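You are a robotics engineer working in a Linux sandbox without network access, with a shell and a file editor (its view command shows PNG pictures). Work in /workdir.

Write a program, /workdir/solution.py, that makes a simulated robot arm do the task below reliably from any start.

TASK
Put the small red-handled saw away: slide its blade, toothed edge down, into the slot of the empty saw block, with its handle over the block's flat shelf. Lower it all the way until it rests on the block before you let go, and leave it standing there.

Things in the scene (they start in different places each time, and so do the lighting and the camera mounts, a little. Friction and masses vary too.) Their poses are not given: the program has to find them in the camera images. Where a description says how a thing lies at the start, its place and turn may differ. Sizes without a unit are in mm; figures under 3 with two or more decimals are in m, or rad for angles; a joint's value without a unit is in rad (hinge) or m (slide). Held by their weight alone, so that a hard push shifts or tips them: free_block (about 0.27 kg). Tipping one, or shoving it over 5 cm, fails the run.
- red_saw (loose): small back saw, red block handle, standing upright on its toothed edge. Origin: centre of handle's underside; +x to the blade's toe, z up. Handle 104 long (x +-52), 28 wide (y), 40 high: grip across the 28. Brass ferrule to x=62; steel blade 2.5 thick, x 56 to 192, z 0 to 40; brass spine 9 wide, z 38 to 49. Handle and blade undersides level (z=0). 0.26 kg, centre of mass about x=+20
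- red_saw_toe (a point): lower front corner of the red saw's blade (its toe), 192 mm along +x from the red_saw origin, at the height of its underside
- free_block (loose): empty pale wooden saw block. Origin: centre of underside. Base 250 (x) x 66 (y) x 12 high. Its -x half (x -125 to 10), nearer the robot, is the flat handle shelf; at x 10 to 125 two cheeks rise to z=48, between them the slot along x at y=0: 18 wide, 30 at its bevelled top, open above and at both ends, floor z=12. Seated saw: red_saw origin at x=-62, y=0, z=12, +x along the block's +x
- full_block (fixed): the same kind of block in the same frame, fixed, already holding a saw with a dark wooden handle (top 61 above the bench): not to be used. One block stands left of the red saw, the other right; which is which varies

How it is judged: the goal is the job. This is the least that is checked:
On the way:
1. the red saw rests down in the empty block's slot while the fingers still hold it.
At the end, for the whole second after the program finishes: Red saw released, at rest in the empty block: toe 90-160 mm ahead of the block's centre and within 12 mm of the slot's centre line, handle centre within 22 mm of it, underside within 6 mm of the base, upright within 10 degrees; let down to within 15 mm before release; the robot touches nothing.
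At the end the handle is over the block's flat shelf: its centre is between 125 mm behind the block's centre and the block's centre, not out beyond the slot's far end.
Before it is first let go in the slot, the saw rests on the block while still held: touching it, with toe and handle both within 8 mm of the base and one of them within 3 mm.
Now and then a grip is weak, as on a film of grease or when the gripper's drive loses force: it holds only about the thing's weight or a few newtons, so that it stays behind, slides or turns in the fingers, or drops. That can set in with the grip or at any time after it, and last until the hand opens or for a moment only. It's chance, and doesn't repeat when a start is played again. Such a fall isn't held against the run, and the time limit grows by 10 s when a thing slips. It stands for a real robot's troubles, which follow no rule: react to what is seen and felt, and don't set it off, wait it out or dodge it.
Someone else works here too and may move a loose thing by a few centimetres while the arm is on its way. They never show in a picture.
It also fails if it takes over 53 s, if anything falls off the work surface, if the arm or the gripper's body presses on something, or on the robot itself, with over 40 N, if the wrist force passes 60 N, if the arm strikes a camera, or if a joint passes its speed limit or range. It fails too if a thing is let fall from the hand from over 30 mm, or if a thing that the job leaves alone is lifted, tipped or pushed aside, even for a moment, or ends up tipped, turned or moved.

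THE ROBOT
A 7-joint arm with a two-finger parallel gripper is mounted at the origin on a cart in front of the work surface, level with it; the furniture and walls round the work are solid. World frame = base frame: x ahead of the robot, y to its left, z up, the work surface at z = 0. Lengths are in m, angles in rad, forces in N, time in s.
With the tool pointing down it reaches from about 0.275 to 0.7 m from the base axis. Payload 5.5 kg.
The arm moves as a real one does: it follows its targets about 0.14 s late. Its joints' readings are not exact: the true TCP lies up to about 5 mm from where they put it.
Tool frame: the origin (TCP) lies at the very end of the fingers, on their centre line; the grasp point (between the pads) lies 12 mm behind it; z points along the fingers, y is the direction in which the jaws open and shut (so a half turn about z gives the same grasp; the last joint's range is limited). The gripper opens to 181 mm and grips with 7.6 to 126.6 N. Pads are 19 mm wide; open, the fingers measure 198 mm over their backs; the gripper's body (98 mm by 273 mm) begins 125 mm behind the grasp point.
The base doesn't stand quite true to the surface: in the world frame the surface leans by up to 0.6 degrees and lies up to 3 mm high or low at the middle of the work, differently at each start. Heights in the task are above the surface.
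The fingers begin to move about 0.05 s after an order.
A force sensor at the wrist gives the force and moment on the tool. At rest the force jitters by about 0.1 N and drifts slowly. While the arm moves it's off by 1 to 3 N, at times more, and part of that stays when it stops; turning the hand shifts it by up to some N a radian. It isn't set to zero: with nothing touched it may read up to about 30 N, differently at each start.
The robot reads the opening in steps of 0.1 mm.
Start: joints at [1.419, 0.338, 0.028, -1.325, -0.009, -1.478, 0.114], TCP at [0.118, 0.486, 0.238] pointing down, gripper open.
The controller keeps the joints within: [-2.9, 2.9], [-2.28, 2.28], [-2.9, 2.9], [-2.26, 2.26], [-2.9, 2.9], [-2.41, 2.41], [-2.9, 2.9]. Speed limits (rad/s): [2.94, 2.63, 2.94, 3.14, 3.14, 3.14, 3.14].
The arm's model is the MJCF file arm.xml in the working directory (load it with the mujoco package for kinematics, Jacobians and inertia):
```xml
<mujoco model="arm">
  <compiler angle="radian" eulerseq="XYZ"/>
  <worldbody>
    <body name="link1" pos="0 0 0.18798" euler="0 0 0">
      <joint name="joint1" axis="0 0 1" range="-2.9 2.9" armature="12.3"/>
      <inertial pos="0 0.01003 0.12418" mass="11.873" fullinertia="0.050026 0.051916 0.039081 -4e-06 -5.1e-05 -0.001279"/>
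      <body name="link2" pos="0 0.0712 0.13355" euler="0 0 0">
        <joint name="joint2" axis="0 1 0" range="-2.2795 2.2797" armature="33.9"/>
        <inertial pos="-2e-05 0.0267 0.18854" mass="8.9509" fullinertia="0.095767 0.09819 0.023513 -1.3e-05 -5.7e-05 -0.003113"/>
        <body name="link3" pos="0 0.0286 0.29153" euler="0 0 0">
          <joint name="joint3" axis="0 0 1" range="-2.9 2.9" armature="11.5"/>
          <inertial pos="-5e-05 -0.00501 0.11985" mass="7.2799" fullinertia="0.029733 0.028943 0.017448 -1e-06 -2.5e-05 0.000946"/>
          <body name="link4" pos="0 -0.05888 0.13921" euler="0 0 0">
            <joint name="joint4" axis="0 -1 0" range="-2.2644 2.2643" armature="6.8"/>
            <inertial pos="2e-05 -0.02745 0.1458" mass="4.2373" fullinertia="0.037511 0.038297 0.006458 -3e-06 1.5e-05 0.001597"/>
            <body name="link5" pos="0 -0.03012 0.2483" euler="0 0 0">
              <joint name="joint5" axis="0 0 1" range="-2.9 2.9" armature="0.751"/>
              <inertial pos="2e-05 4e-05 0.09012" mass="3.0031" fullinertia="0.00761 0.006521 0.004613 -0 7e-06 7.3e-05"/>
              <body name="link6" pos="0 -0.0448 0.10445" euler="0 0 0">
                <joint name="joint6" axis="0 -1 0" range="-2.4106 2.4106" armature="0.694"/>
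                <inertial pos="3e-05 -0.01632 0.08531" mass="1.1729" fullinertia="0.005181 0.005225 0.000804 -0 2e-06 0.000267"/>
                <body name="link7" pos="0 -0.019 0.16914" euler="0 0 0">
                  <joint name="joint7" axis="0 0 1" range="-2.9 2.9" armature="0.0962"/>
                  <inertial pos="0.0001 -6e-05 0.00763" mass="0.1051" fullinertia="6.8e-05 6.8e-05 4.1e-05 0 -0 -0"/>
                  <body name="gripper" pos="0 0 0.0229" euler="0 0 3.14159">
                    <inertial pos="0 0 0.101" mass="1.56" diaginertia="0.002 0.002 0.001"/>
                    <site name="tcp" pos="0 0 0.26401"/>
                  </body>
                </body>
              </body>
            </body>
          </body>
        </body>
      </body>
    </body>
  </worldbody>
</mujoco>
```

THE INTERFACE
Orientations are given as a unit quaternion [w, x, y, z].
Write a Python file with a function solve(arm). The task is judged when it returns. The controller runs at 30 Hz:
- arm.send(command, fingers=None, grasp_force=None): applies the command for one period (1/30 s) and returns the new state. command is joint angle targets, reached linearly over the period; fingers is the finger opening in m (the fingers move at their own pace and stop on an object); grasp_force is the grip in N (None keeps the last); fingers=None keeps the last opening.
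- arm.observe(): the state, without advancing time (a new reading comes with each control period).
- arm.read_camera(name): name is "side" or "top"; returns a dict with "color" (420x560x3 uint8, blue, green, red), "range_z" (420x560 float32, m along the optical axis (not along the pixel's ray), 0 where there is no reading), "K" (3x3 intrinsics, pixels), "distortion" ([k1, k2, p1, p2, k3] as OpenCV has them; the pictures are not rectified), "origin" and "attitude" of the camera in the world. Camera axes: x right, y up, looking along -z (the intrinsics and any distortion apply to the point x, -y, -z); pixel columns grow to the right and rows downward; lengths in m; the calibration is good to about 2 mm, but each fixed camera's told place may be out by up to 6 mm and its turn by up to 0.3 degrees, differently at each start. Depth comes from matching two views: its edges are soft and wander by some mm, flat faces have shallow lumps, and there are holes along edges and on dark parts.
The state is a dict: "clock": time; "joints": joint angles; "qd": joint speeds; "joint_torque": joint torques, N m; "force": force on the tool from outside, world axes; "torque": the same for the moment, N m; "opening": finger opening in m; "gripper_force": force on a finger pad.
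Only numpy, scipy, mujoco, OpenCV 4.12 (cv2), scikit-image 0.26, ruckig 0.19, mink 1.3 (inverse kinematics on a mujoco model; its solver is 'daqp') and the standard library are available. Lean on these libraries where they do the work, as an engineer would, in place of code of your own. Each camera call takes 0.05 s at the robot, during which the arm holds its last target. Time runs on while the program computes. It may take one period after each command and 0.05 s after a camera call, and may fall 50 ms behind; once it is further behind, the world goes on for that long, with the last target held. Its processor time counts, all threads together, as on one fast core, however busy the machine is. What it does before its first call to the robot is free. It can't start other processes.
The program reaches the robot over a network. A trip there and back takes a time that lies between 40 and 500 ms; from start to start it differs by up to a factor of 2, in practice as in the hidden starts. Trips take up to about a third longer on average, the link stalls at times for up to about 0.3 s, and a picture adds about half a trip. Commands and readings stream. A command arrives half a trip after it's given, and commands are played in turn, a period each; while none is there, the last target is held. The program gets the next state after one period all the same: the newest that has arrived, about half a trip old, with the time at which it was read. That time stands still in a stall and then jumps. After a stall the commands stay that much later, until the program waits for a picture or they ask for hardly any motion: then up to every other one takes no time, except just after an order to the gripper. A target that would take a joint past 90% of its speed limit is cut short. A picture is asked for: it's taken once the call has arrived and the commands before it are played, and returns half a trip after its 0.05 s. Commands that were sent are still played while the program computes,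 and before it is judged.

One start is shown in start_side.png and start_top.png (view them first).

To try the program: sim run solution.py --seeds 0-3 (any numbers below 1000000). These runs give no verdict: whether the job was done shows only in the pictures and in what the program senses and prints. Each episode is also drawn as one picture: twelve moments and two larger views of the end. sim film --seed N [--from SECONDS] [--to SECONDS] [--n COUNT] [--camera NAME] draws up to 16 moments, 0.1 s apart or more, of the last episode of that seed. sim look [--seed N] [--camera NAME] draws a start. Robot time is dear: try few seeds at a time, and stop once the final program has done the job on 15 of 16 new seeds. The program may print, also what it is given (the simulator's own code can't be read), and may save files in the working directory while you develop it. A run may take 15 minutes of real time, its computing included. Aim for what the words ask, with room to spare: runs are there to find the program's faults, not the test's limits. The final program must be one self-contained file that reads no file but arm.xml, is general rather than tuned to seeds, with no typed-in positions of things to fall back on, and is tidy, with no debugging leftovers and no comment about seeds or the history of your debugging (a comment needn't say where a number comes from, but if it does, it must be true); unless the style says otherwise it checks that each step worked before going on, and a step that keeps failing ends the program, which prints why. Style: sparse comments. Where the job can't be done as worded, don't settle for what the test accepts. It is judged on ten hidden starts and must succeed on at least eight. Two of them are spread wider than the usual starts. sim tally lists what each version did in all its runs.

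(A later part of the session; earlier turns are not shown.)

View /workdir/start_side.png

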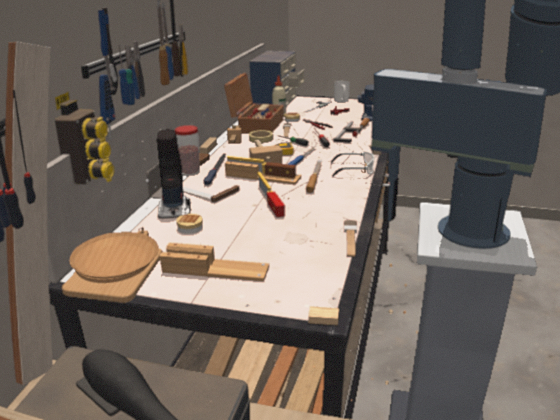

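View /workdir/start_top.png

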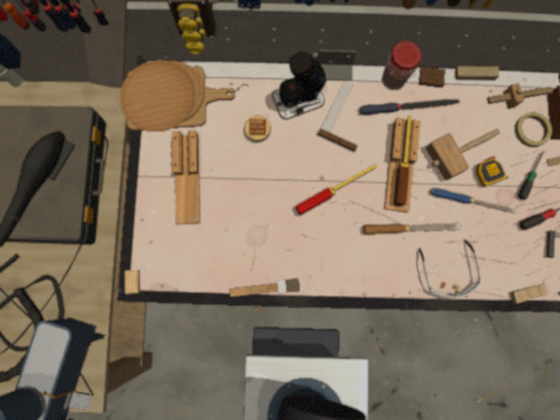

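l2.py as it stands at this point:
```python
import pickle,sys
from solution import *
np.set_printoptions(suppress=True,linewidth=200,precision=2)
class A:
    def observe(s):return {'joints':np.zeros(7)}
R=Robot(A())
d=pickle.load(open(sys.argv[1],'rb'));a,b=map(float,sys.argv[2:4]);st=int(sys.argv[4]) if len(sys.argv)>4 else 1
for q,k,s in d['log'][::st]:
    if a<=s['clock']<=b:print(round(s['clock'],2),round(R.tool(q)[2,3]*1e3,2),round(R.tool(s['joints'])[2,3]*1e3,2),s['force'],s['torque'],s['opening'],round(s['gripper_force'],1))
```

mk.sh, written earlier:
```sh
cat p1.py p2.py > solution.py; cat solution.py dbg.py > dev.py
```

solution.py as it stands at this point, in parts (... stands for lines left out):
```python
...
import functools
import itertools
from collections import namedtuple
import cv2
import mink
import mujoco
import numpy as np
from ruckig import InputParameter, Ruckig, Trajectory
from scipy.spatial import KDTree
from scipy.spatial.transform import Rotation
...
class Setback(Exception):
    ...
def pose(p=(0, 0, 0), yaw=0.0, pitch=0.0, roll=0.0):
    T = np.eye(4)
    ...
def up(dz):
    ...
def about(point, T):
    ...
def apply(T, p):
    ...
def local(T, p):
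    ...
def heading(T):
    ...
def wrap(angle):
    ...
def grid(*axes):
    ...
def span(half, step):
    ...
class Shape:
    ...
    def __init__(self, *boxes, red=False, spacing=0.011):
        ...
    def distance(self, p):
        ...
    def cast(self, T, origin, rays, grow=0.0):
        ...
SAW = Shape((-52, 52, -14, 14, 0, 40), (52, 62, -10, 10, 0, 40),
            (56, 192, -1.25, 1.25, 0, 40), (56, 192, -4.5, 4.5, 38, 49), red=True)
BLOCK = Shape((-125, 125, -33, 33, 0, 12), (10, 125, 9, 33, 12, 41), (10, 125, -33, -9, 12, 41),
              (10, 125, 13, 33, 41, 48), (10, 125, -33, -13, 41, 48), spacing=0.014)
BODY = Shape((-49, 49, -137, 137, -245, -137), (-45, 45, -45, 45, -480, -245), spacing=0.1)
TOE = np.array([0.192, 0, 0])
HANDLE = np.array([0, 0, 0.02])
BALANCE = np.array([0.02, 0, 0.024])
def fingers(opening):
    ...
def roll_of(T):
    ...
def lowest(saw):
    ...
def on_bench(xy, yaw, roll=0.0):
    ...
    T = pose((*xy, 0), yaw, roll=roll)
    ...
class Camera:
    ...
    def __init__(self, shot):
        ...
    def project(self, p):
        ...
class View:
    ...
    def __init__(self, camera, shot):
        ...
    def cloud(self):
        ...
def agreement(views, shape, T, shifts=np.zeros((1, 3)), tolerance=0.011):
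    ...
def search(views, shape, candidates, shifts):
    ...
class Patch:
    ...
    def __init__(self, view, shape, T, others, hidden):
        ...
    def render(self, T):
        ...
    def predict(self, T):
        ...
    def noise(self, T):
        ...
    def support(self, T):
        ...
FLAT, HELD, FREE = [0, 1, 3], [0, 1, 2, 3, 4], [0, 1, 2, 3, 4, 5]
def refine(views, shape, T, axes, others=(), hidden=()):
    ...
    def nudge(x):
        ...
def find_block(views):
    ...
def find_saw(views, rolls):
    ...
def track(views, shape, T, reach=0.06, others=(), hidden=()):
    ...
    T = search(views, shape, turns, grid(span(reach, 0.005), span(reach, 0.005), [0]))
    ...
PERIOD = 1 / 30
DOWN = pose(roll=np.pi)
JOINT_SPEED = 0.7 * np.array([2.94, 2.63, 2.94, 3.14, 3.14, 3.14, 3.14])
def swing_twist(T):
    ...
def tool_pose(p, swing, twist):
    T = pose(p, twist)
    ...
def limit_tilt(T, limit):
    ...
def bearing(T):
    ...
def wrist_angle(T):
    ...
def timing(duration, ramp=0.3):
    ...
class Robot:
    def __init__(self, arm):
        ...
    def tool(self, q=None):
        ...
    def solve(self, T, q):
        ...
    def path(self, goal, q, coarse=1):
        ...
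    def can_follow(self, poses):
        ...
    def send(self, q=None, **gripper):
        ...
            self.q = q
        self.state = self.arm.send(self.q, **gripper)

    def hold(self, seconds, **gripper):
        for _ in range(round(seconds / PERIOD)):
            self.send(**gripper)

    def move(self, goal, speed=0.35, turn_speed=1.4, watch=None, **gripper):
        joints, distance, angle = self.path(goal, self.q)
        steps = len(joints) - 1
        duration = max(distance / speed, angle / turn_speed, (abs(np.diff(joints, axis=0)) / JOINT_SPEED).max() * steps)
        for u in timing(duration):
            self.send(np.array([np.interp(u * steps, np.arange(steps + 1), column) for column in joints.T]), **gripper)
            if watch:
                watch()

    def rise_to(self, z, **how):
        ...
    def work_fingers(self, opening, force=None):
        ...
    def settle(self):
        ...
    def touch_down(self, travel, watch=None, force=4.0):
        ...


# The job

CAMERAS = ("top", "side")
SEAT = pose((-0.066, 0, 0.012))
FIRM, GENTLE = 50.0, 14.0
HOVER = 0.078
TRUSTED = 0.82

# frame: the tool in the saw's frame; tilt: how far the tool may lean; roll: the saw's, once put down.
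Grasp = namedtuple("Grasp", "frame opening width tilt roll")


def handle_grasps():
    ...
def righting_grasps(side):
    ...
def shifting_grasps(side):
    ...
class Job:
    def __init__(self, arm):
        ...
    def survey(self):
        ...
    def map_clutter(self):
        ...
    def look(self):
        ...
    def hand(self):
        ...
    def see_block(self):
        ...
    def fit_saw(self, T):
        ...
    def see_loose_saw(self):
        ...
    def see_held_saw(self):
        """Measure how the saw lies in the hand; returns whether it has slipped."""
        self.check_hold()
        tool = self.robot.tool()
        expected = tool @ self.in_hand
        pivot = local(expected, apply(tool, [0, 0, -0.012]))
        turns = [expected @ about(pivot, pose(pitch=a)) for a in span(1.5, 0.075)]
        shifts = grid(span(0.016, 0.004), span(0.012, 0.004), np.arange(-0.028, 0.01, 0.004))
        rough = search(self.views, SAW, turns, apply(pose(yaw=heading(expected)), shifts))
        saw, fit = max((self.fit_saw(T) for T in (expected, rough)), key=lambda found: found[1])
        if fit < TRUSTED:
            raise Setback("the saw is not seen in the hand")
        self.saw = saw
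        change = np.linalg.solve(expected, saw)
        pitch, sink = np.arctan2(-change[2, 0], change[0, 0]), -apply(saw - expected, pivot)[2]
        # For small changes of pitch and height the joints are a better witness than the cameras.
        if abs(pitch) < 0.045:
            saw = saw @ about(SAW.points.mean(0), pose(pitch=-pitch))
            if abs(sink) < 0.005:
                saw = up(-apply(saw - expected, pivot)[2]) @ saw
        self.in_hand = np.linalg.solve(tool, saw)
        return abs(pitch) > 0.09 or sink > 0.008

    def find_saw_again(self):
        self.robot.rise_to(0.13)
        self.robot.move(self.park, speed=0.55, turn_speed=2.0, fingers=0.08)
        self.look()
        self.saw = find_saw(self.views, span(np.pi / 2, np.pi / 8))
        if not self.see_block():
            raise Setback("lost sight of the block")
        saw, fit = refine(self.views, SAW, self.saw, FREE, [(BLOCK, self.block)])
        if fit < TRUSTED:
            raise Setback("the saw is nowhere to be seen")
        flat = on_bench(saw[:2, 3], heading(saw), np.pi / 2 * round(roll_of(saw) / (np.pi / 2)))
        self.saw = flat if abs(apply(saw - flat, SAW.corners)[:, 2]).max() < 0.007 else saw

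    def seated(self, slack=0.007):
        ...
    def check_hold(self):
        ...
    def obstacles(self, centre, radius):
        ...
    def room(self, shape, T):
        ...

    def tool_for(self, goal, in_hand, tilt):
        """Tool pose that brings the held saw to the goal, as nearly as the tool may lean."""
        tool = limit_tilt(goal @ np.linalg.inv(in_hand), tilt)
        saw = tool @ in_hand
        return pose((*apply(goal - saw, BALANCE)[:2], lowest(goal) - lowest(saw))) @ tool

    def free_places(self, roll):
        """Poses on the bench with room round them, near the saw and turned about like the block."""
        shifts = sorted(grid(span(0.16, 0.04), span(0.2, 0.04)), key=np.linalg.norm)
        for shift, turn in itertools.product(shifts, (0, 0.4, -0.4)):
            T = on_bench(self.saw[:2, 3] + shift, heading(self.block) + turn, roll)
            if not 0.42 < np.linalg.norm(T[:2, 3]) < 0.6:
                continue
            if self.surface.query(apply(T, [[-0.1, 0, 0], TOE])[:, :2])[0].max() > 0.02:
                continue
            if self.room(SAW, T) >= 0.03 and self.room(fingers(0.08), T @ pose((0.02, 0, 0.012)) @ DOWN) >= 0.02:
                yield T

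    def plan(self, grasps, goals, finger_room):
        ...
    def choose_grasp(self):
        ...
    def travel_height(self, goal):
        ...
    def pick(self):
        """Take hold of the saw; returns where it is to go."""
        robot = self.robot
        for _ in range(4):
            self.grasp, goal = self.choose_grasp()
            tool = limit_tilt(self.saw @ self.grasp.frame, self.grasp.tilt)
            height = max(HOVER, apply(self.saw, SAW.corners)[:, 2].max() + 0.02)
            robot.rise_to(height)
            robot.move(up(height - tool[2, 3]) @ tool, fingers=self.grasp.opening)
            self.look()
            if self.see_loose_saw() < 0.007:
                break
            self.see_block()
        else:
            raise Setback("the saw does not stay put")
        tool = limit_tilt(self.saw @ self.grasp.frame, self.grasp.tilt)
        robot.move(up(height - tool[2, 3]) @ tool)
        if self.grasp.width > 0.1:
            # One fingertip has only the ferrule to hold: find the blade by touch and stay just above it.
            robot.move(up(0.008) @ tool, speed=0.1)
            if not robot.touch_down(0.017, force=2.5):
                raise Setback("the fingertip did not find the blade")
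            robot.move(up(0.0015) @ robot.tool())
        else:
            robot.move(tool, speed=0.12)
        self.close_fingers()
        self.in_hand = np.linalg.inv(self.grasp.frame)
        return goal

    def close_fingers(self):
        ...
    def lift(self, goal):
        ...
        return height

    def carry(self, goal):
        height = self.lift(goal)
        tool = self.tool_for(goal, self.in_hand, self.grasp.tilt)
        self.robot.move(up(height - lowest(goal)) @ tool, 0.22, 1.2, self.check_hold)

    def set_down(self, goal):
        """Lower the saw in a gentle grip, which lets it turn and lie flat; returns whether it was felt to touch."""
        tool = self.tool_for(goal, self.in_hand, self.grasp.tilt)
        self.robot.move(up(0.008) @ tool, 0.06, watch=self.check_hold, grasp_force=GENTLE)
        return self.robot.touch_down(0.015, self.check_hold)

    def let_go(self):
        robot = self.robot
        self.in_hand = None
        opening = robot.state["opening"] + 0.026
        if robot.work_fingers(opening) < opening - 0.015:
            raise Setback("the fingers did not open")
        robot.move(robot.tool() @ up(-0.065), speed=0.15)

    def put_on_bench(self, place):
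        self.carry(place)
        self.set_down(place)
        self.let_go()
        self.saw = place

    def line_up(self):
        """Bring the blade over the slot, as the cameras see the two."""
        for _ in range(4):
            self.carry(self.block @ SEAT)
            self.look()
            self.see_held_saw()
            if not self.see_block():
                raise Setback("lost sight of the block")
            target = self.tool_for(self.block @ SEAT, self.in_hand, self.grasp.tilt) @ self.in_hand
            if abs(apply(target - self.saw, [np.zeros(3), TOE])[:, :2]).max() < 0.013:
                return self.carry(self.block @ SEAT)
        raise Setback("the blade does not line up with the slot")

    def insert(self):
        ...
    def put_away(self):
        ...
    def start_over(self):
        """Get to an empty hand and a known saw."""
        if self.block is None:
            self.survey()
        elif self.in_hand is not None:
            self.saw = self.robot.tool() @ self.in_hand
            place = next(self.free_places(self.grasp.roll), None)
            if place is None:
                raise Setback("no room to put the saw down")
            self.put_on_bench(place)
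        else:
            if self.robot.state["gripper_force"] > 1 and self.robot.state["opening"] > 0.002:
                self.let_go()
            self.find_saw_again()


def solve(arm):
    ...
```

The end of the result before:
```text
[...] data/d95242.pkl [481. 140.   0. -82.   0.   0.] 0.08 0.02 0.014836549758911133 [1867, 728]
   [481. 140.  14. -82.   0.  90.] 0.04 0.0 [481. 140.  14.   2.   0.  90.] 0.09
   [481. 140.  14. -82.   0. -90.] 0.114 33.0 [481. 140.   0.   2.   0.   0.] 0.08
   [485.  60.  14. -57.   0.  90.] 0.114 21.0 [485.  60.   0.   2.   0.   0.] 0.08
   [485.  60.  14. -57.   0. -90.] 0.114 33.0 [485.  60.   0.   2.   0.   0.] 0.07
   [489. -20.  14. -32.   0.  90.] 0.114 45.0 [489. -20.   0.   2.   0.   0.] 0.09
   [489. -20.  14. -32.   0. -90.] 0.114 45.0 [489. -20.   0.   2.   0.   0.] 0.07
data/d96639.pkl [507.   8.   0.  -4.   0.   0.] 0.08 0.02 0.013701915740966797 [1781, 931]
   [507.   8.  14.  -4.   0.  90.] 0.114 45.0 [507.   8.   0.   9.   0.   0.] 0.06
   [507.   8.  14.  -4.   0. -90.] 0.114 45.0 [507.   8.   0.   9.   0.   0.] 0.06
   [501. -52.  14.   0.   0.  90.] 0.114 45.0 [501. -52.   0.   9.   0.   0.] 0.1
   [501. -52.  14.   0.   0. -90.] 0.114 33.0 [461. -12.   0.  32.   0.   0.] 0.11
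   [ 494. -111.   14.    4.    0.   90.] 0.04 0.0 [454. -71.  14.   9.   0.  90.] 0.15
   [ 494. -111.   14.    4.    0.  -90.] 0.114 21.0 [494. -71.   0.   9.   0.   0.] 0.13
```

```bash
cd /workdir; python - <<'E'
s=open('p2.py').read()
s=s.replace('''            self.saw = self.robot.tool() @ self.in_hand
            place = next(self.free_places(self.grasp.roll), None)
''','''            self.saw = self.robot.tool() @ self.in_hand
            below = on_bench(self.saw[:2, 3], heading(self.saw), self.grasp.roll)
            place = below if self.is_free(below, 0.012) else next(self.free_places(self.grasp.roll), None)
''')
a=s.index("    def free_places");b=s.index("    def plan(")
s=s[:a]+'''    def is_free(self, place, margin):
        """Whether there is bench under this pose of the saw, and room for it and the fingers."""
        return (self.surface.query(apply(place, [[-0.08, 0, 0], TOE])[:, :2])[0].max() < 0.02
                and self.room(SAW, place) > margin
                and self.room(fingers(0.06), pose(apply(place, BALANCE) * [1, 1, 0.5], heading(place)) @ DOWN) > margin)

    def free_places(self, roll):
        """Free poses on the bench in easy reach, near the saw and turned about like the block."""
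        shifts = sorted(grid(span(0.16, 0.04), span(0.2, 0.04)), key=np.linalg.norm)
        for shift, turn in itertools.product(shifts, (0, 0.4, -0.4)):
            T = on_bench(self.saw[:2, 3] + shift, heading(self.block) + turn, roll)
            if 0.42 < np.linalg.norm(T[:2, 3]) < 0.6 and self.is_free(T, 0.028):
                yield T

'''+s[b:]
open('p2.py','w').write(s)
E
sh mk.sh; cat > inj.py <<'E'

_I={'n':None,'done':False}
_carry=Job.carry
def _c(self,goal):
    if _I['n'] is None:
        _I['n']=0;_I['at']=AT[int(abs(_REC['shots'][0][3]['origin'][1])*1e6)]
    return _carry(self,goal)
Job.carry=_c
_send=_Arm.send
def _sd(s,q,**k):
    if _I['n'] is not None:
        _I['n']+=1
        if _I['n']==_I['at']:k['fingers']=.033;print('INJECT',s.t)
        if _I['n']==_I['at']+10:k['fingers']=0.
    return _send(s,q,**k)
_Arm.send=_sd
AT={109011:35,95242:40,85778:50}
E
cat dev.py inj.py > dev_inj.py; sim run dev_inj.py --seeds 4-6
```

```text
seed 4: ran (30.99 s, 0.79 s of it while the program computed)
  peaks (forces smoothed over 0.04 s; joint_speed as a share of its limit): {'wrist_N': 17.13, 'joint_speed': 0.37}
  printed:
      0.0 survey=None fits [1.   1.   0.99 0.99] rel [ 591.5 -104.1    0.    70.8    0.     0. ] blk [644.2 311.7  -3.7] grip None op 180.8 gf 0 fz -1.9
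      4.5 see_loose_saw=0.0022 fits [0.97] rel [ 594.2 -103.6    0.    72.4    0.     0. ] blk [644.2 311.7  -3.7] grip None op 80.0 gf 0 fz -1.8
      6.5 close_fingers=None fits [] rel [ 594.2 -103.6    0.    72.4    0.     0. ] blk [644.2 311.7  -3.7] grip None op 27.7 gf 50 fz -1.3
      8.3 see_held_saw=False fits [0.99 0.99] rel [ -21.8 -420.5   64.    76.    -0.7   -0. ] blk [644.2 311.7  -3.7] grip [22.7  1.9 12.   0.2 -0. ] op 27.7 gf 50 fz -5.4
    INJECT 9.5833
    Setback: the saw slipped out of the fingers.
     13.2 find_saw_again=None fits [0.99 0.99 0.99] rel [588.5 125.1   0.   37.7   0.    0. ] blk [644.2 312.9  -3.6] grip None op 80.0 gf 0 fz -2.0
     16.4 see_loose_saw=0.0017 fits [0.98] rel [590.1 125.    0.   37.6   0.    0. ] blk [644.2 312.9  -3.6] grip None op 80.0 gf 0 fz -2.0
     18.3 close_fingers=None fits [] rel [590.1 125.    0.   37.6   0.    0. ] blk [644.2 312.9  -3.6] grip None op 27.7 gf 50 fz -1.8
     20.1 see_held_saw=False fits [0.97 0.97] rel [ -42.2 -191.3   65.4   40.6   -0.2    0. ] blk [644.2 312.9  -3.6] grip [20.2  0.4 12.   0.5  0. ] op 27.7 gf 50 fz -4.9
     22.4 see_held_saw=False fits [0.98 0.98] rel [-65.8  -0.   67.7  -0.4  -0.1  -0. ] blk [642.9 314.1  -3.8] grip [19.8  0.2 12.   0.4 -0. ] op 27.7 gf 50 fz -4.7
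     26.4 set_down=True fits [] rel [577.3 318.4  67.7  -4.2  -0.1  -0. ] blk [643.4 315.   -4.1] grip [19.8  0.2 12.   0.4 -0. ] op 28.0 gf 14 fz 5.7
     27.2 see_held_saw=False fits [0.98 0.98] rel [-67.    1.8   9.2  -0.3  -0.4   0. ] blk [643.4 315.   -4.1] grip [20.9 -1.6 12.   0.7 -0. ] op 28.0 gf 14 fz 14.9
     29.5 put_away=None fits [0.98 0.98 0.99 0.99 0.99] rel [-66.9   3.5  10.6  -1.    0.2  -0. ] blk [642.6 313.9  -3.9] grip None op 53.9 gf 0 fz -2.0
    The saw stands in the block.
    data/d109011.pkl
seed 5: ran (52.95 s, 0.99 s of it while the program computed)
  peaks (forces smoothed over 0.04 s; joint_speed as a share of its limit): {'wrist_N': 26.58, 'joint_speed': 0.68}
  printed:
      0.0 survey=None fits [1.   1.   0.98 0.99] rel [480.6 140.4   0.  -82.4   0.    0. ] blk [ 561.3 -124.9    1.7] grip None op 180.8 gf 0 fz -1.2
      4.3 see_loose_saw=0.0018 fits [0.98] rel [481.6 138.9  -0.  -82.5   0.    0. ] blk [ 561.3 -124.9    1.7] grip None op 80.0 gf 0 fz -1.2
      6.3 close_fingers=None fits [] rel [481.6 138.9  -0.  -82.5   0.    0. ] blk [ 561.3 -124.9    1.7] grip None op 27.7 gf 50 fz 2.2
      8.2 see_held_saw=False fits [0.98 0.98] rel [-70.2 267.8  64.5 -84.5   1.    0. ] blk [ 561.3 -124.9    1.7] grip [21.2 -1.6 12.   0.3  0. ] op 27.7 gf 50 fz -4.7
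    INJECT 9.5083
    Setback: the saw slipped out of the fingers.
     14.2 find_saw_again=None fits [0.99 0.99 1.  ] rel [477.5 -79.   25.7 -24.7 -13.6 -87.6] blk [ 561.7 -126.1    3.5] grip None op 80.0 gf 0 fz -1.0
     18.3 see_loose_saw=0.0025 fits [0.99] rel [477.3 -81.3  24.4 -24.5 -13.7 -87.6] blk [ 561.7 -126.1    3.5] grip None op 142.0 gf 0 fz -0.7
     24.6 close_fingers=None fits [] rel [477.3 -81.3  24.4 -24.5 -13.7 -87.6] blk [ 561.7 -126.1    3.5] grip None op 113.3 gf 50 fz -3.1
    The saw has fallen over; righting it.
     32.2 set_down=True fits [] rel [477.3 -81.3  24.4 -24.5 -13.7 -87.6] blk [ 561.7 -126.1    3.5] grip [  5.   -6.3  15.1 -90.   69.4] op 113.8 gf 15 fz -3.0
     33.6 put_on_bench=None fits [] rel [437.5 -39.    0.   26.5   0.    0. ] blk [ 561.7 -126.1    3.5] grip None op 139.8 gf 0 fz -4.8
     36.8 see_loose_saw=0.0084 fits [0.98] rel [444.4 -46.3   0.   31.4   0.    0. ] blk [ 561.7 -126.1    3.5] grip None op 80.0 gf 0 fz -1.2
     38.4 see_loose_saw=0.0022 fits [0.98] rel [446.4 -45.4   0.   31.6   0.    0. ] blk [ 567.4 -128.1    1.3] grip None op 80.0 gf 0 fz -1.3
     40.4 close_fingers=None fits [] rel [446.4 -45.4   0.   31.6   0.    0. ] blk [ 567.4 -128.1    1.3] grip None op 27.7 gf 50 fz 0.5
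     42.2 see_held_saw=False fits [0.97 0.97] rel [-119.    83.4   63.8   30.3   -0.9    0. ] blk [ 567.4 -128.1    1.3] grip [21.4  1.7 12.  -0.  -0. ] op 27.7 gf 50 fz -4.5
     44.3 see_held_saw=False fits [0.95 0.94] rel [-61.8  -2.6  65.8  -0.1  -0.7   0. ] blk [ 567.1 -129.3    2.1] grip [16.1  2.6 12.   0.1  0. ] op 27.7 gf 50 fz -4.4
     48.1 set_down=True fits [] rel [ 505.4 -134.1   65.8    1.9   -0.7    0. ] blk [ 568.1 -128.6    1.4] grip [16.1  2.6 12.   0.1  0. ] op 28.0 gf 14 fz 13.3
     49.0 see_held_saw=False fits [0.99 0.99] rel [-70.    2.4   8.5  -1.1  -0.8   0. ] blk [ 568.1 -128.6    1.4] grip [20.4  0.6 16.6  1.2 -0. ] op 28.0 gf 14 fz 24.5
     51.4 put_away=None fits [0.99 0.99 0.99 0.99 0.99] rel [-67.9   0.7   7.3  -0.9  -1.    0. ] blk [ 566.9 -128.9    1.4] grip None op 53.9 gf 0 fz -1.6
    The saw stands in the block.
    data/d95242.pkl
seed 6: ran (31.1 s, 0.73 s of it while the program computed)
  peaks (forces smoothed over 0.04 s; joint_speed as a share of its limit): {'wrist_N': 14.34, 'joint_speed': 0.41}
  printed:
      0.0 survey=None fits [1.   1.   1.   0.99] rel [429.9 -79.3   0.   70.7   0.    0. ] blk [615.9 178.6   4.5] grip None op 180.8 gf 0 fz 0.8
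      4.1 see_loose_saw=0.002 fits [0.99] rel [428.4 -80.5   0.   70.9   0.    0. ] blk [615.9 178.6   4.5] grip None op 80.0 gf 0 fz 0.6
      6.1 close_fingers=None fits [] rel [428.4 -80.5   0.   70.9   0.    0. ] blk [615.9 178.6   4.5] grip None op 27.7 gf 50 fz 4.4
      7.9 see_held_saw=False fits [0.99 0.99] rel [-203.7 -246.4   65.4   67.3   -0.5   -0. ] blk [615.9 178.6   4.5] grip [21.3  4.  12.  -0.9 -0. ] op 27.7 gf 50 fz -2.2
    INJECT 9.6833
    Setback: the saw is not seen in the hand.
    Setback: the saw slipped out of the fingers.
     14.2 find_saw_again=None fits [0.99 0.99 0.99] rel [556.7 185.5  10.6   0.6  -1.4  -1.6] blk [616.7 180.3   4.4] grip None op 80.0 gf 0 fz 0.8
     17.5 see_loose_saw=0.0012 fits [0.99] rel [556.8 184.8  10.6  -0.2  -0.3  -1.6] blk [616.7 180.3   4.4] grip None op 80.0 gf 0 fz 0.6
     19.6 close_fingers=None fits [] rel [556.8 184.8  10.6  -0.2  -0.3  -1.6] blk [616.7 180.3   4.4] grip None op 28.0 gf 49 fz 7.8
     21.4 see_held_saw=False fits [0.96 0.96] rel [-58.3  10.   68.7  -4.9   0.3  -1.6] blk [616.7 180.3   4.4] grip [18.8 -0.9 12.   0.3 -0. ] op 28.0 gf 49 fz -2.4
     22.9 see_held_saw=False fits [0.97 0.97] rel [-65.8   0.7  68.    0.1   0.3  -0. ] blk [617.4 179.7   3.8] grip [19.7 -0.7 12.  -0.1  0. ] op 28.0 gf 49 fz -2.7
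     26.3 set_down=True fits [] rel [551.6 176.   68.    3.8   0.3  -0. ] blk [618.1 179.    3.9] grip [19.7 -0.7 12.  -0.1  0. ] op 28.0 gf 14 fz 12.9
     27.2 see_held_saw=False fits [0.99 0.99] rel [-65.3   1.   10.2  -1.4  -1.1  -0. ] blk [618.1 179.    3.9] grip [19.5 -1.2 12.   1.4 -0. ] op 28.0 gf 14 fz 13.8
     29.6 put_away=None fits [0.99 0.99 1.   1.   0.98] rel [-64.5   1.8  10.   -2.3  -0.2  -0. ] blk [617.4 178.7   4.6] grip None op 53.9 gf 0 fz 0.6
    The saw stands in the block.
    data/d85778.pkl
seed 4 drawn, picture: /workdir/pics/film_18_4.png
seed 5 drawn, picture: /workdir/pics/film_18_5.png
seed 6 drawn, picture: /workdir/pics/film_18_6.png
3 run
```

```bash
cd /workdir; sim film --seed 5 --from 9.5 --to 36 --n 16 --camera side; python l2.py data/d95242.pkl 18 34 8
```

```text
picture: /workdir/pics/part_0_5.png
18.38 97.0 97.33 [ 1.77 -9.1  -0.85] [ 0.13  0.08 -0.38] 0.141984 0.0
18.66 96.87 97.4 [ 1.61 -9.1  -0.62] [ 0.13  0.07 -0.37] 0.141984 0.0
18.92 85.97 98.04 [ 1.75 -8.99 -0.57] [ 0.12  0.05 -0.39] 0.141984 0.0
19.18 60.38 93.74 [ 1.3  -8.18  0.09] [ 0.11  0.07 -0.37] 0.141984 0.0
19.46 41.81 69.69 [ 2.06 -9.03 -0.79] [ 0.1   0.07 -0.4 ] 0.141984 0.0
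19.71 40.17 46.96 [ 1.96 -8.28 -1.44] [ 0.15  0.05 -0.37] 0.141984 0.0
19.98 40.17 40.3 [ 1.67 -9.23 -0.81] [ 0.13  0.07 -0.38] 0.141984 0.0
20.26 38.54 40.22 [ 1.44 -9.25 -0.68] [ 0.11  0.06 -0.39] 0.141984 0.0
20.52 38.3 39.86 [ 2.13 -8.66 -0.59] [ 0.12  0.05 -0.38] 0.141984 0.0
20.79 36.79 38.42 [ 1.84 -9.25 -0.54] [ 0.1   0.06 -0.38] 0.141984 0.0
21.05 35.88 37.34 [ 1.75 -9.25 -0.15] [ 0.13  0.05 -0.39] 0.141984 0.0
21.32 34.82 36.39 [ 2.67 -9.2  -0.21] [ 0.1   0.02 -0.39] 0.141984 0.0
21.59 33.4 34.97 [ 2.06 -9.31 -0.72] [ 0.12  0.05 -0.38] 0.141984 0.0
21.84 32.54 34.1 [ 2.11 -8.89 -0.54] [ 0.13  0.06 -0.36] 0.141984 0.0
22.12 31.29 32.91 [ 1.91 -8.96 -0.9 ] [ 0.13  0.05 -0.37] 0.141984 0.0
22.38 30.1 31.65 [ 2.09 -8.73 -0.59] [ 0.13  0.04 -0.37] 0.141984 0.0
22.64 29.2 30.79 [ 1.63 -9.01 -0.5 ] [ 0.13  0.05 -0.37] 0.141984 0.0
22.93 27.83 29.43 [ 1.76 -8.99 -0.66] [ 0.14  0.06 -0.38] 0.141984 0.0
23.19 26.84 28.33 [ 1.7  -8.66 -0.66] [ 0.13  0.07 -0.39] 0.141984 0.0
23.45 25.75 27.35 [ 1.86 -8.99 -0.67] [ 0.12  0.06 -0.37] 0.141984 0.0
23.72 26.83 26.3 [ 0.48 -9.09  5.77] [-0.68 -0.31 -0.5 ] 0.141984 3.3
23.98 28.04 25.89 [-0.69 -8.18 10.8 ] [-1.12 -0.46 -0.59] 0.141984 5.9
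24.26 28.04 25.93 [ 4.34 -9.79 12.27] [-1.56 -1.52 -0.22] 0.140476 5.9
24.52 28.04 25.93 [ 1.52 -9.16 -2.92] [ 0.36  0.06 -0.35] 0.113332 50.3
24.78 34.68 26.42 [ 1.79 -8.91 -4.32] [ 0.5   0.23 -0.36] 0.113332 50.3
25.06 68.84 28.87 [ 1.44 -8.56 -5.46] [ 0.53  0.26 -0.39] 0.113332 50.3
25.32 97.17 55.13 [ 2.28 -8.66 -4.5 ] [ 0.53  0.22 -0.37] 0.113332 50.3
25.58 99.63 90.49 [ 2.02 -8.09 -3.13] [ 0.45  0.19 -0.37] 0.113332 50.3
25.85 98.55 99.44 [ 1.57 -9.09 -4.07] [ 0.49  0.28 -0.4 ] 0.113332 50.3
26.12 96.59 98.91 [ 2.28 -8.57 -3.71] [ 0.41  0.23 -0.39] 0.113332 50.3
26.38 94.48 99.24 [  1.81 -10.05  -4.26] [-0.15  0.44 -0.5 ] 0.113332 50.3
26.66 92.49 97.4 [  2.42 -10.81  -3.66] [-0.78  0.49 -0.58] 0.113332 50.3
26.92 90.56 96.66 [  2.58 -11.22  -4.57] [-1.29  0.41 -0.57] 0.113332 50.3
27.18 88.61 94.45 [  2.94 -12.4   -4.67] [-1.82  0.17 -0.57] 0.113332 50.3
27.46 86.7 92.5 [  4.91 -12.88  -6.82] [-2.21 -0.19 -0.56] 0.113332 50.3
27.73 85.81 90.68 [  5.31 -12.13  -6.91] [-2.36 -0.63 -0.52] 0.113332 50.3
27.99 84.1 84.06 [  6.32 -12.62  -8.54] [-2.59 -1.   -0.46] 0.113332 50.3
28.25 71.62 86.26 [  5.57 -12.41  -8.36] [-2.52 -0.97 -0.41] 0.113796 14.4
28.52 55.81 80.31 [  5.09 -12.2   -7.83] [-2.48 -0.98 -0.41] 0.113796 14.4
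28.78 40.0 62.4 [  4.15 -12.79  -8.31] [-2.56 -1.   -0.41] 0.113796 14.4
29.06 28.79 45.75 [  5.84 -13.    -8.84] [-2.52 -0.99 -0.43] 0.113796 14.4
29.32 27.8 31.46 [  5.24 -12.25  -8.42] [-2.55 -1.01 -0.41] 0.113796 14.4
29.59 27.8 27.87 [  5.24 -12.76  -8.06] [-2.53 -1.   -0.4 ] 0.113796 14.4
29.85 26.1 27.8 [  5.17 -12.94  -8.29] [-2.52 -0.98 -0.38] 0.113796 14.4
30.12 25.56 27.0 [  5.56 -12.41  -8.24] [-2.52 -0.99 -0.42] 0.113796 14.4
30.38 24.22 25.89 [  5.37 -12.2   -8.32] [-2.52 -1.   -0.43] 0.113796 14.4
30.66 23.01 24.48 [  5.8  -12.33  -7.95] [-2.52 -1.01 -0.42] 0.113796 14.4
30.92 22.1 23.65 [  5.49 -12.41  -8.26] [-2.54 -1.   -0.44] 0.113796 14.4
31.19 20.71 22.32 [  5.34 -12.54  -8.25] [-2.53 -1.   -0.42] 0.113796 14.4
31.45 19.67 21.22 [  5.52 -12.61  -8.12] [-2.52 -0.99 -0.42] 0.113796 14.4
31.73 18.56 20.13 [  5.36 -12.88  -8.46] [-2.54 -1.   -0.41] 0.113796 14.4
31.99 17.33 18.86 [  5.37 -12.67  -8.13] [-2.53 -1.   -0.43] 0.113796 14.4
32.25 18.1 18.11 [  6.28 -13.56  -3.  ] [-1.5  -0.71 -0.47] 0.113796 14.7
32.52 18.1 17.65 [  6.7  -15.44   6.14] [ 0.36 -0.12 -0.53] 0.113796 15.2
32.79 18.19 17.35 [  5.36 -12.75  -5.01] [-1.79 -0.7  -0.41] 0.139316 0.0
33.05 27.43 17.35 [  5.22 -12.8   -5.01] [-1.79 -0.7  -0.4 ] 0.13978 0.0
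33.33 47.74 23.35 [  5.36 -11.72  -5.03] [-1.77 -0.68 -0.41] 0.13978 0.0
33.58 54.87 40.42 [  5.34 -13.02  -4.39] [-1.79 -0.71 -0.4 ] 0.13978 0.0
33.86 66.23 51.54 [  5.49 -13.13  -4.8 ] [-1.82 -0.73 -0.43] 0.13978 0.0
```

View /workdir/pics/part_0_5.png

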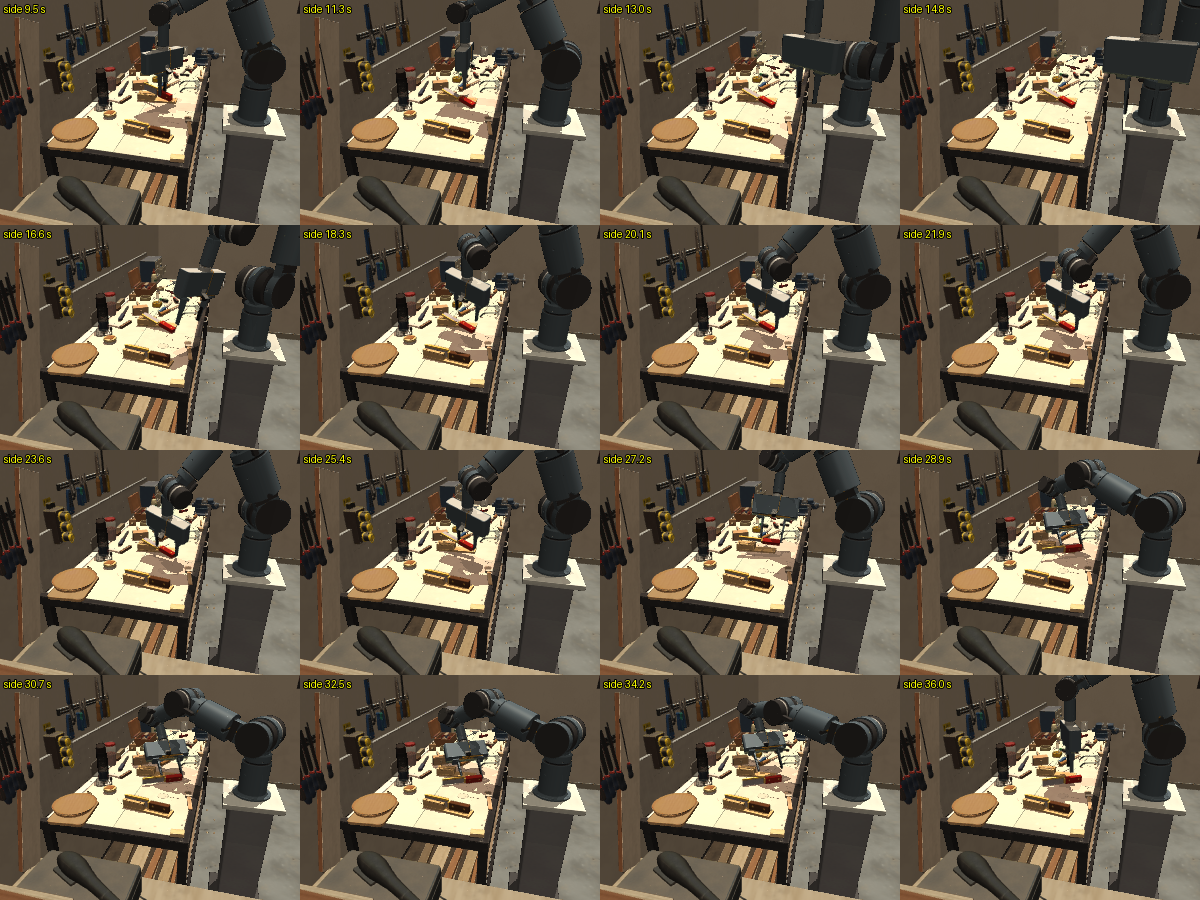

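```bash
cd /workdir; python - <<'E'
s=open('p2.py').read()
a=s.index("    def set_down(");b=s.index("    def let_go(")
s=s[:a]+'''    def set_down(self, goal):
        """Lower the saw, ending in a gentle grip that lets it turn and lie flat; returns whether it was felt to touch."""
        robot = self.robot
        tool = self.tool_for(goal, self.in_hand, self.grasp.tilt)
        robot.move(up(0.02) @ tool, 0.08, watch=self.check_hold)
        saw = tool @ self.in_hand
        level = pose(yaw=heading(saw)) @ pose(yaw=-heading(saw), pitch=0)
        level = pose(yaw=heading(saw), pitch=np.arcsin(saw[2, 0])) @ pose(yaw=-heading(saw))
        gap = lowest(about(apply(tool, PADS), level) @ saw) - lowest(goal)
        robot.move(up(0.008 - gap) @ tool, 0.05, watch=self.check_hold, grasp_force=GENTLE)
        return robot.touch_down(0.015, self.check_hold)

'''.replace("        level = pose(yaw=heading(saw)) @ pose(yaw=-heading(saw), pitch=0)\n","")+s[b:]
s=s.replace("apply(tool, [0, 0, -0.012])","apply(tool, PADS)").replace("HOVER = 0.078\n","PADS = np.array([0, 0, -0.012])\nHOVER = 0.078\n")
a=s.index("    def put_on_bench(");b=s.index("    def line_up(")
s=s[:a]+'''    def put_on_bench(self, place, slipping=False):
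        for _ in range(3):
            self.carry(place)
            if self.set_down(place) and not slipping:
                break
            self.look()
            self.see_held_saw()
            if lowest(self.saw) < 0.008 and abs(self.saw[2, 0]) < 0.08:
                break
            self.robot.send(grasp_force=FIRM)
        else:
            raise Setback("the saw does not come to rest on the bench")
        self.let_go()
        self.saw = place

'''+s[b:]
s=s.replace('''"no room to put the saw down")
            self.put_on_bench(place)''','''"no room to put the saw down")
            self.put_on_bench(place, slipping=True)''')
a=s.index("    def pick(");b=s.index("        if self.grasp.width > 0.1:")
s=s[:a]+'''    def hover(self):
        """Go above the saw, ready to grasp; returns the tool pose for that and where the saw is to go."""
        self.grasp, goal = self.choose_grasp()
        tool = limit_tilt(self.saw @ self.grasp.frame, self.grasp.tilt)
        height = max(HOVER, apply(self.saw, SAW.corners)[:, 2].max() + 0.02)
        self.robot.rise_to(height)
        self.robot.move(up(height - tool[2, 3]) @ tool, fingers=self.grasp.opening)
        return tool, goal

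    def pick(self):
        """Take hold of the saw; returns where it is to go."""
        robot = self.robot
        self.hover()
        for _ in range(4):
            self.look()
            shift = self.see_loose_saw()
            self.see_block()
            tool, goal = self.hover()
            if shift < 0.012:
                break
        else:
            raise Setback("the saw does not stay put")
'''+s[b:]
s=s.replace("speed=0.35, turn_speed=1.4","speed=0.5, turn_speed=1.8").replace("self.park, speed=0.55, turn_speed=2.0,","self.park,")
open('p2.py','w').write(s)
E
sh mk.sh; cat > inj2.py <<'E'

_I={'n':None,'first':True}
_hg=handle_grasps
def handle_grasps():
    if _I['n'] is None: yield Grasp(pose((-0.04, 0, 0.018)) @ DOWN, .08, 0.028, 0.4, 0.0)
    yield from _hg()
def _key(): return int(abs(_REC['shots'][0][3]['origin'][1])*1e6)
_cf=Job.close_fingers
def _c(self):
    _cf(self)
    if _I['n'] is None:_I['n']=0
Job.close_fingers=_c
_send=_Arm.send
def _sd(s,q,**k):
    if _I['n'] is not None:
        _I['n']+=1;a,b=AT[_key()]
        if _I['n']==a:k['grasp_force']=7.6;print('INJECT',s.t)
        if _I['n']==b:k['grasp_force']=50.
    return _send(s,q,**k)
_Arm.send=_sd
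AT={106652:(2,30),85778:(45,90)}
E
cat dev.py inj2.py > dev_inj.py; sim run dev_inj.py --seeds 6-7
```

```text
seed 6: ran (22.58 s, 0.67 s of it while the program computed)
  peaks (forces smoothed over 0.04 s; joint_speed as a share of its limit): {'wrist_N': 20.29, 'joint_speed': 0.51}
  printed:
      0.0 survey=None fits [1.   1.   1.   0.99] rel [429.9 -79.3   0.   70.7   0.    0. ] blk [615.9 178.6   4.5] grip None op 180.8 gf 0 fz 0.8
      3.5 see_loose_saw=0.0022 fits [1.] rel [428.1 -80.5   0.   70.9   0.    0. ] blk [615.9 178.6   4.5] grip None op 80.0 gf 0 fz 0.5
      5.5 close_fingers=None fits [] rel [428.1 -80.5   0.   70.9   0.    0. ] blk [616.5 177.7   4.4] grip None op 27.8 gf 50 fz 2.5
      7.3 see_held_saw=False fits [0.98 0.98] rel [-204.2 -245.4   64.3   68.2   -0.3   -0. ] blk [616.5 177.7   4.4] grip [-39.1   5.1  18.   -1.7  -0. ] op 27.8 gf 50 fz -2.3
    INJECT 7.825
     10.2 see_held_saw=True fits [0.71 0.97] rel [-76.2  -1.1  57.3  -0.5  18.   -0. ] blk [616.4 177.5   4.1] grip [-36.6   0.8  16.2   0.5 -18. ] op 27.7 gf 50 fz 3.0
     13.1 see_held_saw=False fits [0.95 0.95] rel [-65.8   1.8  65.3   0.6  -0.8  -0. ] blk [683.7 215.1  22.1] grip [-36.4  -0.6  16.2  -0.  -18. ] op 27.7 gf 50 fz -1.7
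     17.7 set_down=True fits [] rel [622.1 192.   65.3  22.7  -0.8  -0. ] blk [683.6 216.7  21.4] grip [-36.4  -0.6  16.2  -0.  -18. ] op 28.0 gf 14 fz 24.5
     18.6 see_held_saw=False fits [0.99 0.99] rel [-63.3   0.3  11.2  -0.3  -0.6   0. ] blk [683.6 216.7  21.4] grip [-38.9  -1.1  16.2   0.3 -18. ] op 28.0 gf 14 fz 21.0
     21.1 put_away=None fits [0.99 0.99 0.99 0.99 0.99] rel [-62.6  -0.6  10.2  -0.   -1.    0. ] blk [683.5 217.2  21.4] grip None op 53.9 gf 0 fz 1.8
    The saw stands in the block.
    data/d85778.pkl
seed 7: ran (25.98 s, 0.72 s of it while the program computed)
  peaks (forces smoothed over 0.04 s; joint_speed as a share of its limit): {'wrist_N': 15.82, 'joint_speed': 0.55}
  printed:
      0.0 survey=None fits [1.   1.   0.92 0.98] rel [426.  -87.6   0.   20.    0.    0. ] blk [ 596.4 -165.     0.2] grip None op 180.8 gf 0 fz 0.5
      3.2 see_loose_saw=0.0019 fits [0.96] rel [427.4 -89.1  -0.   20.5   0.    0. ] blk [ 596.4 -165.     0.2] grip None op 80.0 gf 0 fz 0.3
      5.2 close_fingers=None fits [] rel [427.4 -89.1  -0.   20.5   0.    0. ] blk [ 596.3 -164.4   -0. ] grip None op 27.7 gf 50 fz 2.4
    INJECT 5.1917
    Setback: the saw slipped out of the fingers.
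      8.9 find_saw_again=None fits [0.99 0.99 0.99] rel [422.6 -91.5   0.   20.6   0.    0. ] blk [ 595.6 -164.2   -0. ] grip None op 80.0 gf 0 fz 0.4
     11.7 see_loose_saw=0.0023 fits [0.98] rel [420.3 -91.6   0.   20.8   0.    0. ] blk [ 595.6 -164.2   -0. ] grip None op 80.0 gf 0 fz 0.3
     13.7 close_fingers=None fits [] rel [420.3 -91.6   0.   20.8   0.    0. ] blk [ 595.9 -164.8   -0.1] grip None op 27.7 gf 50 fz 2.0
     15.3 see_held_saw=False fits [0.97 0.97] rel [-175.2   70.9   64.7   21.1    0.2    0. ] blk [ 595.9 -164.8   -0.1] grip [20.2  2.  12.  -0.2 -0. ] op 27.7 gf 50 fz -2.2
     17.2 see_held_saw=False fits [0.96 0.97] rel [-66.   -0.5  67.5   0.9   0.5   0. ] blk [ 595.8 -165.9    0.9] grip [19.8  0.2 12.  -0.9  0. ] op 27.7 gf 50 fz -2.1
     21.7 set_down=True fits [] rel [ 529.8 -167.3   67.5    1.8    0.5    0. ] blk [ 596.3 -165.7    0.6] grip [19.8  0.2 12.  -0.9  0. ] op 28.0 gf 14 fz 15.0
     22.4 see_held_saw=False fits [0.97 0.97] rel [-62.   -0.6   7.7  -1.5  -1.6   0. ] blk [ 596.3 -165.7    0.6] grip [16.5  1.2 12.   0.6 -0. ] op 28.0 gf 14 fz 15.0
     24.5 put_away=None fits [0.97 0.97 0.98 0.98 0.97] rel [-62.4   1.8   9.4  -2.2  -0.7   0. ] blk [ 596.7 -166.9    1.4] grip None op 53.9 gf 0 fz 0.1
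    The saw stands in the block.
    data/d106652.pkl
seed 6 drawn, picture: /workdir/pics/film_20_6.png
seed 7 drawn, picture: /workdir/pics/film_20_7.png
2 run
```

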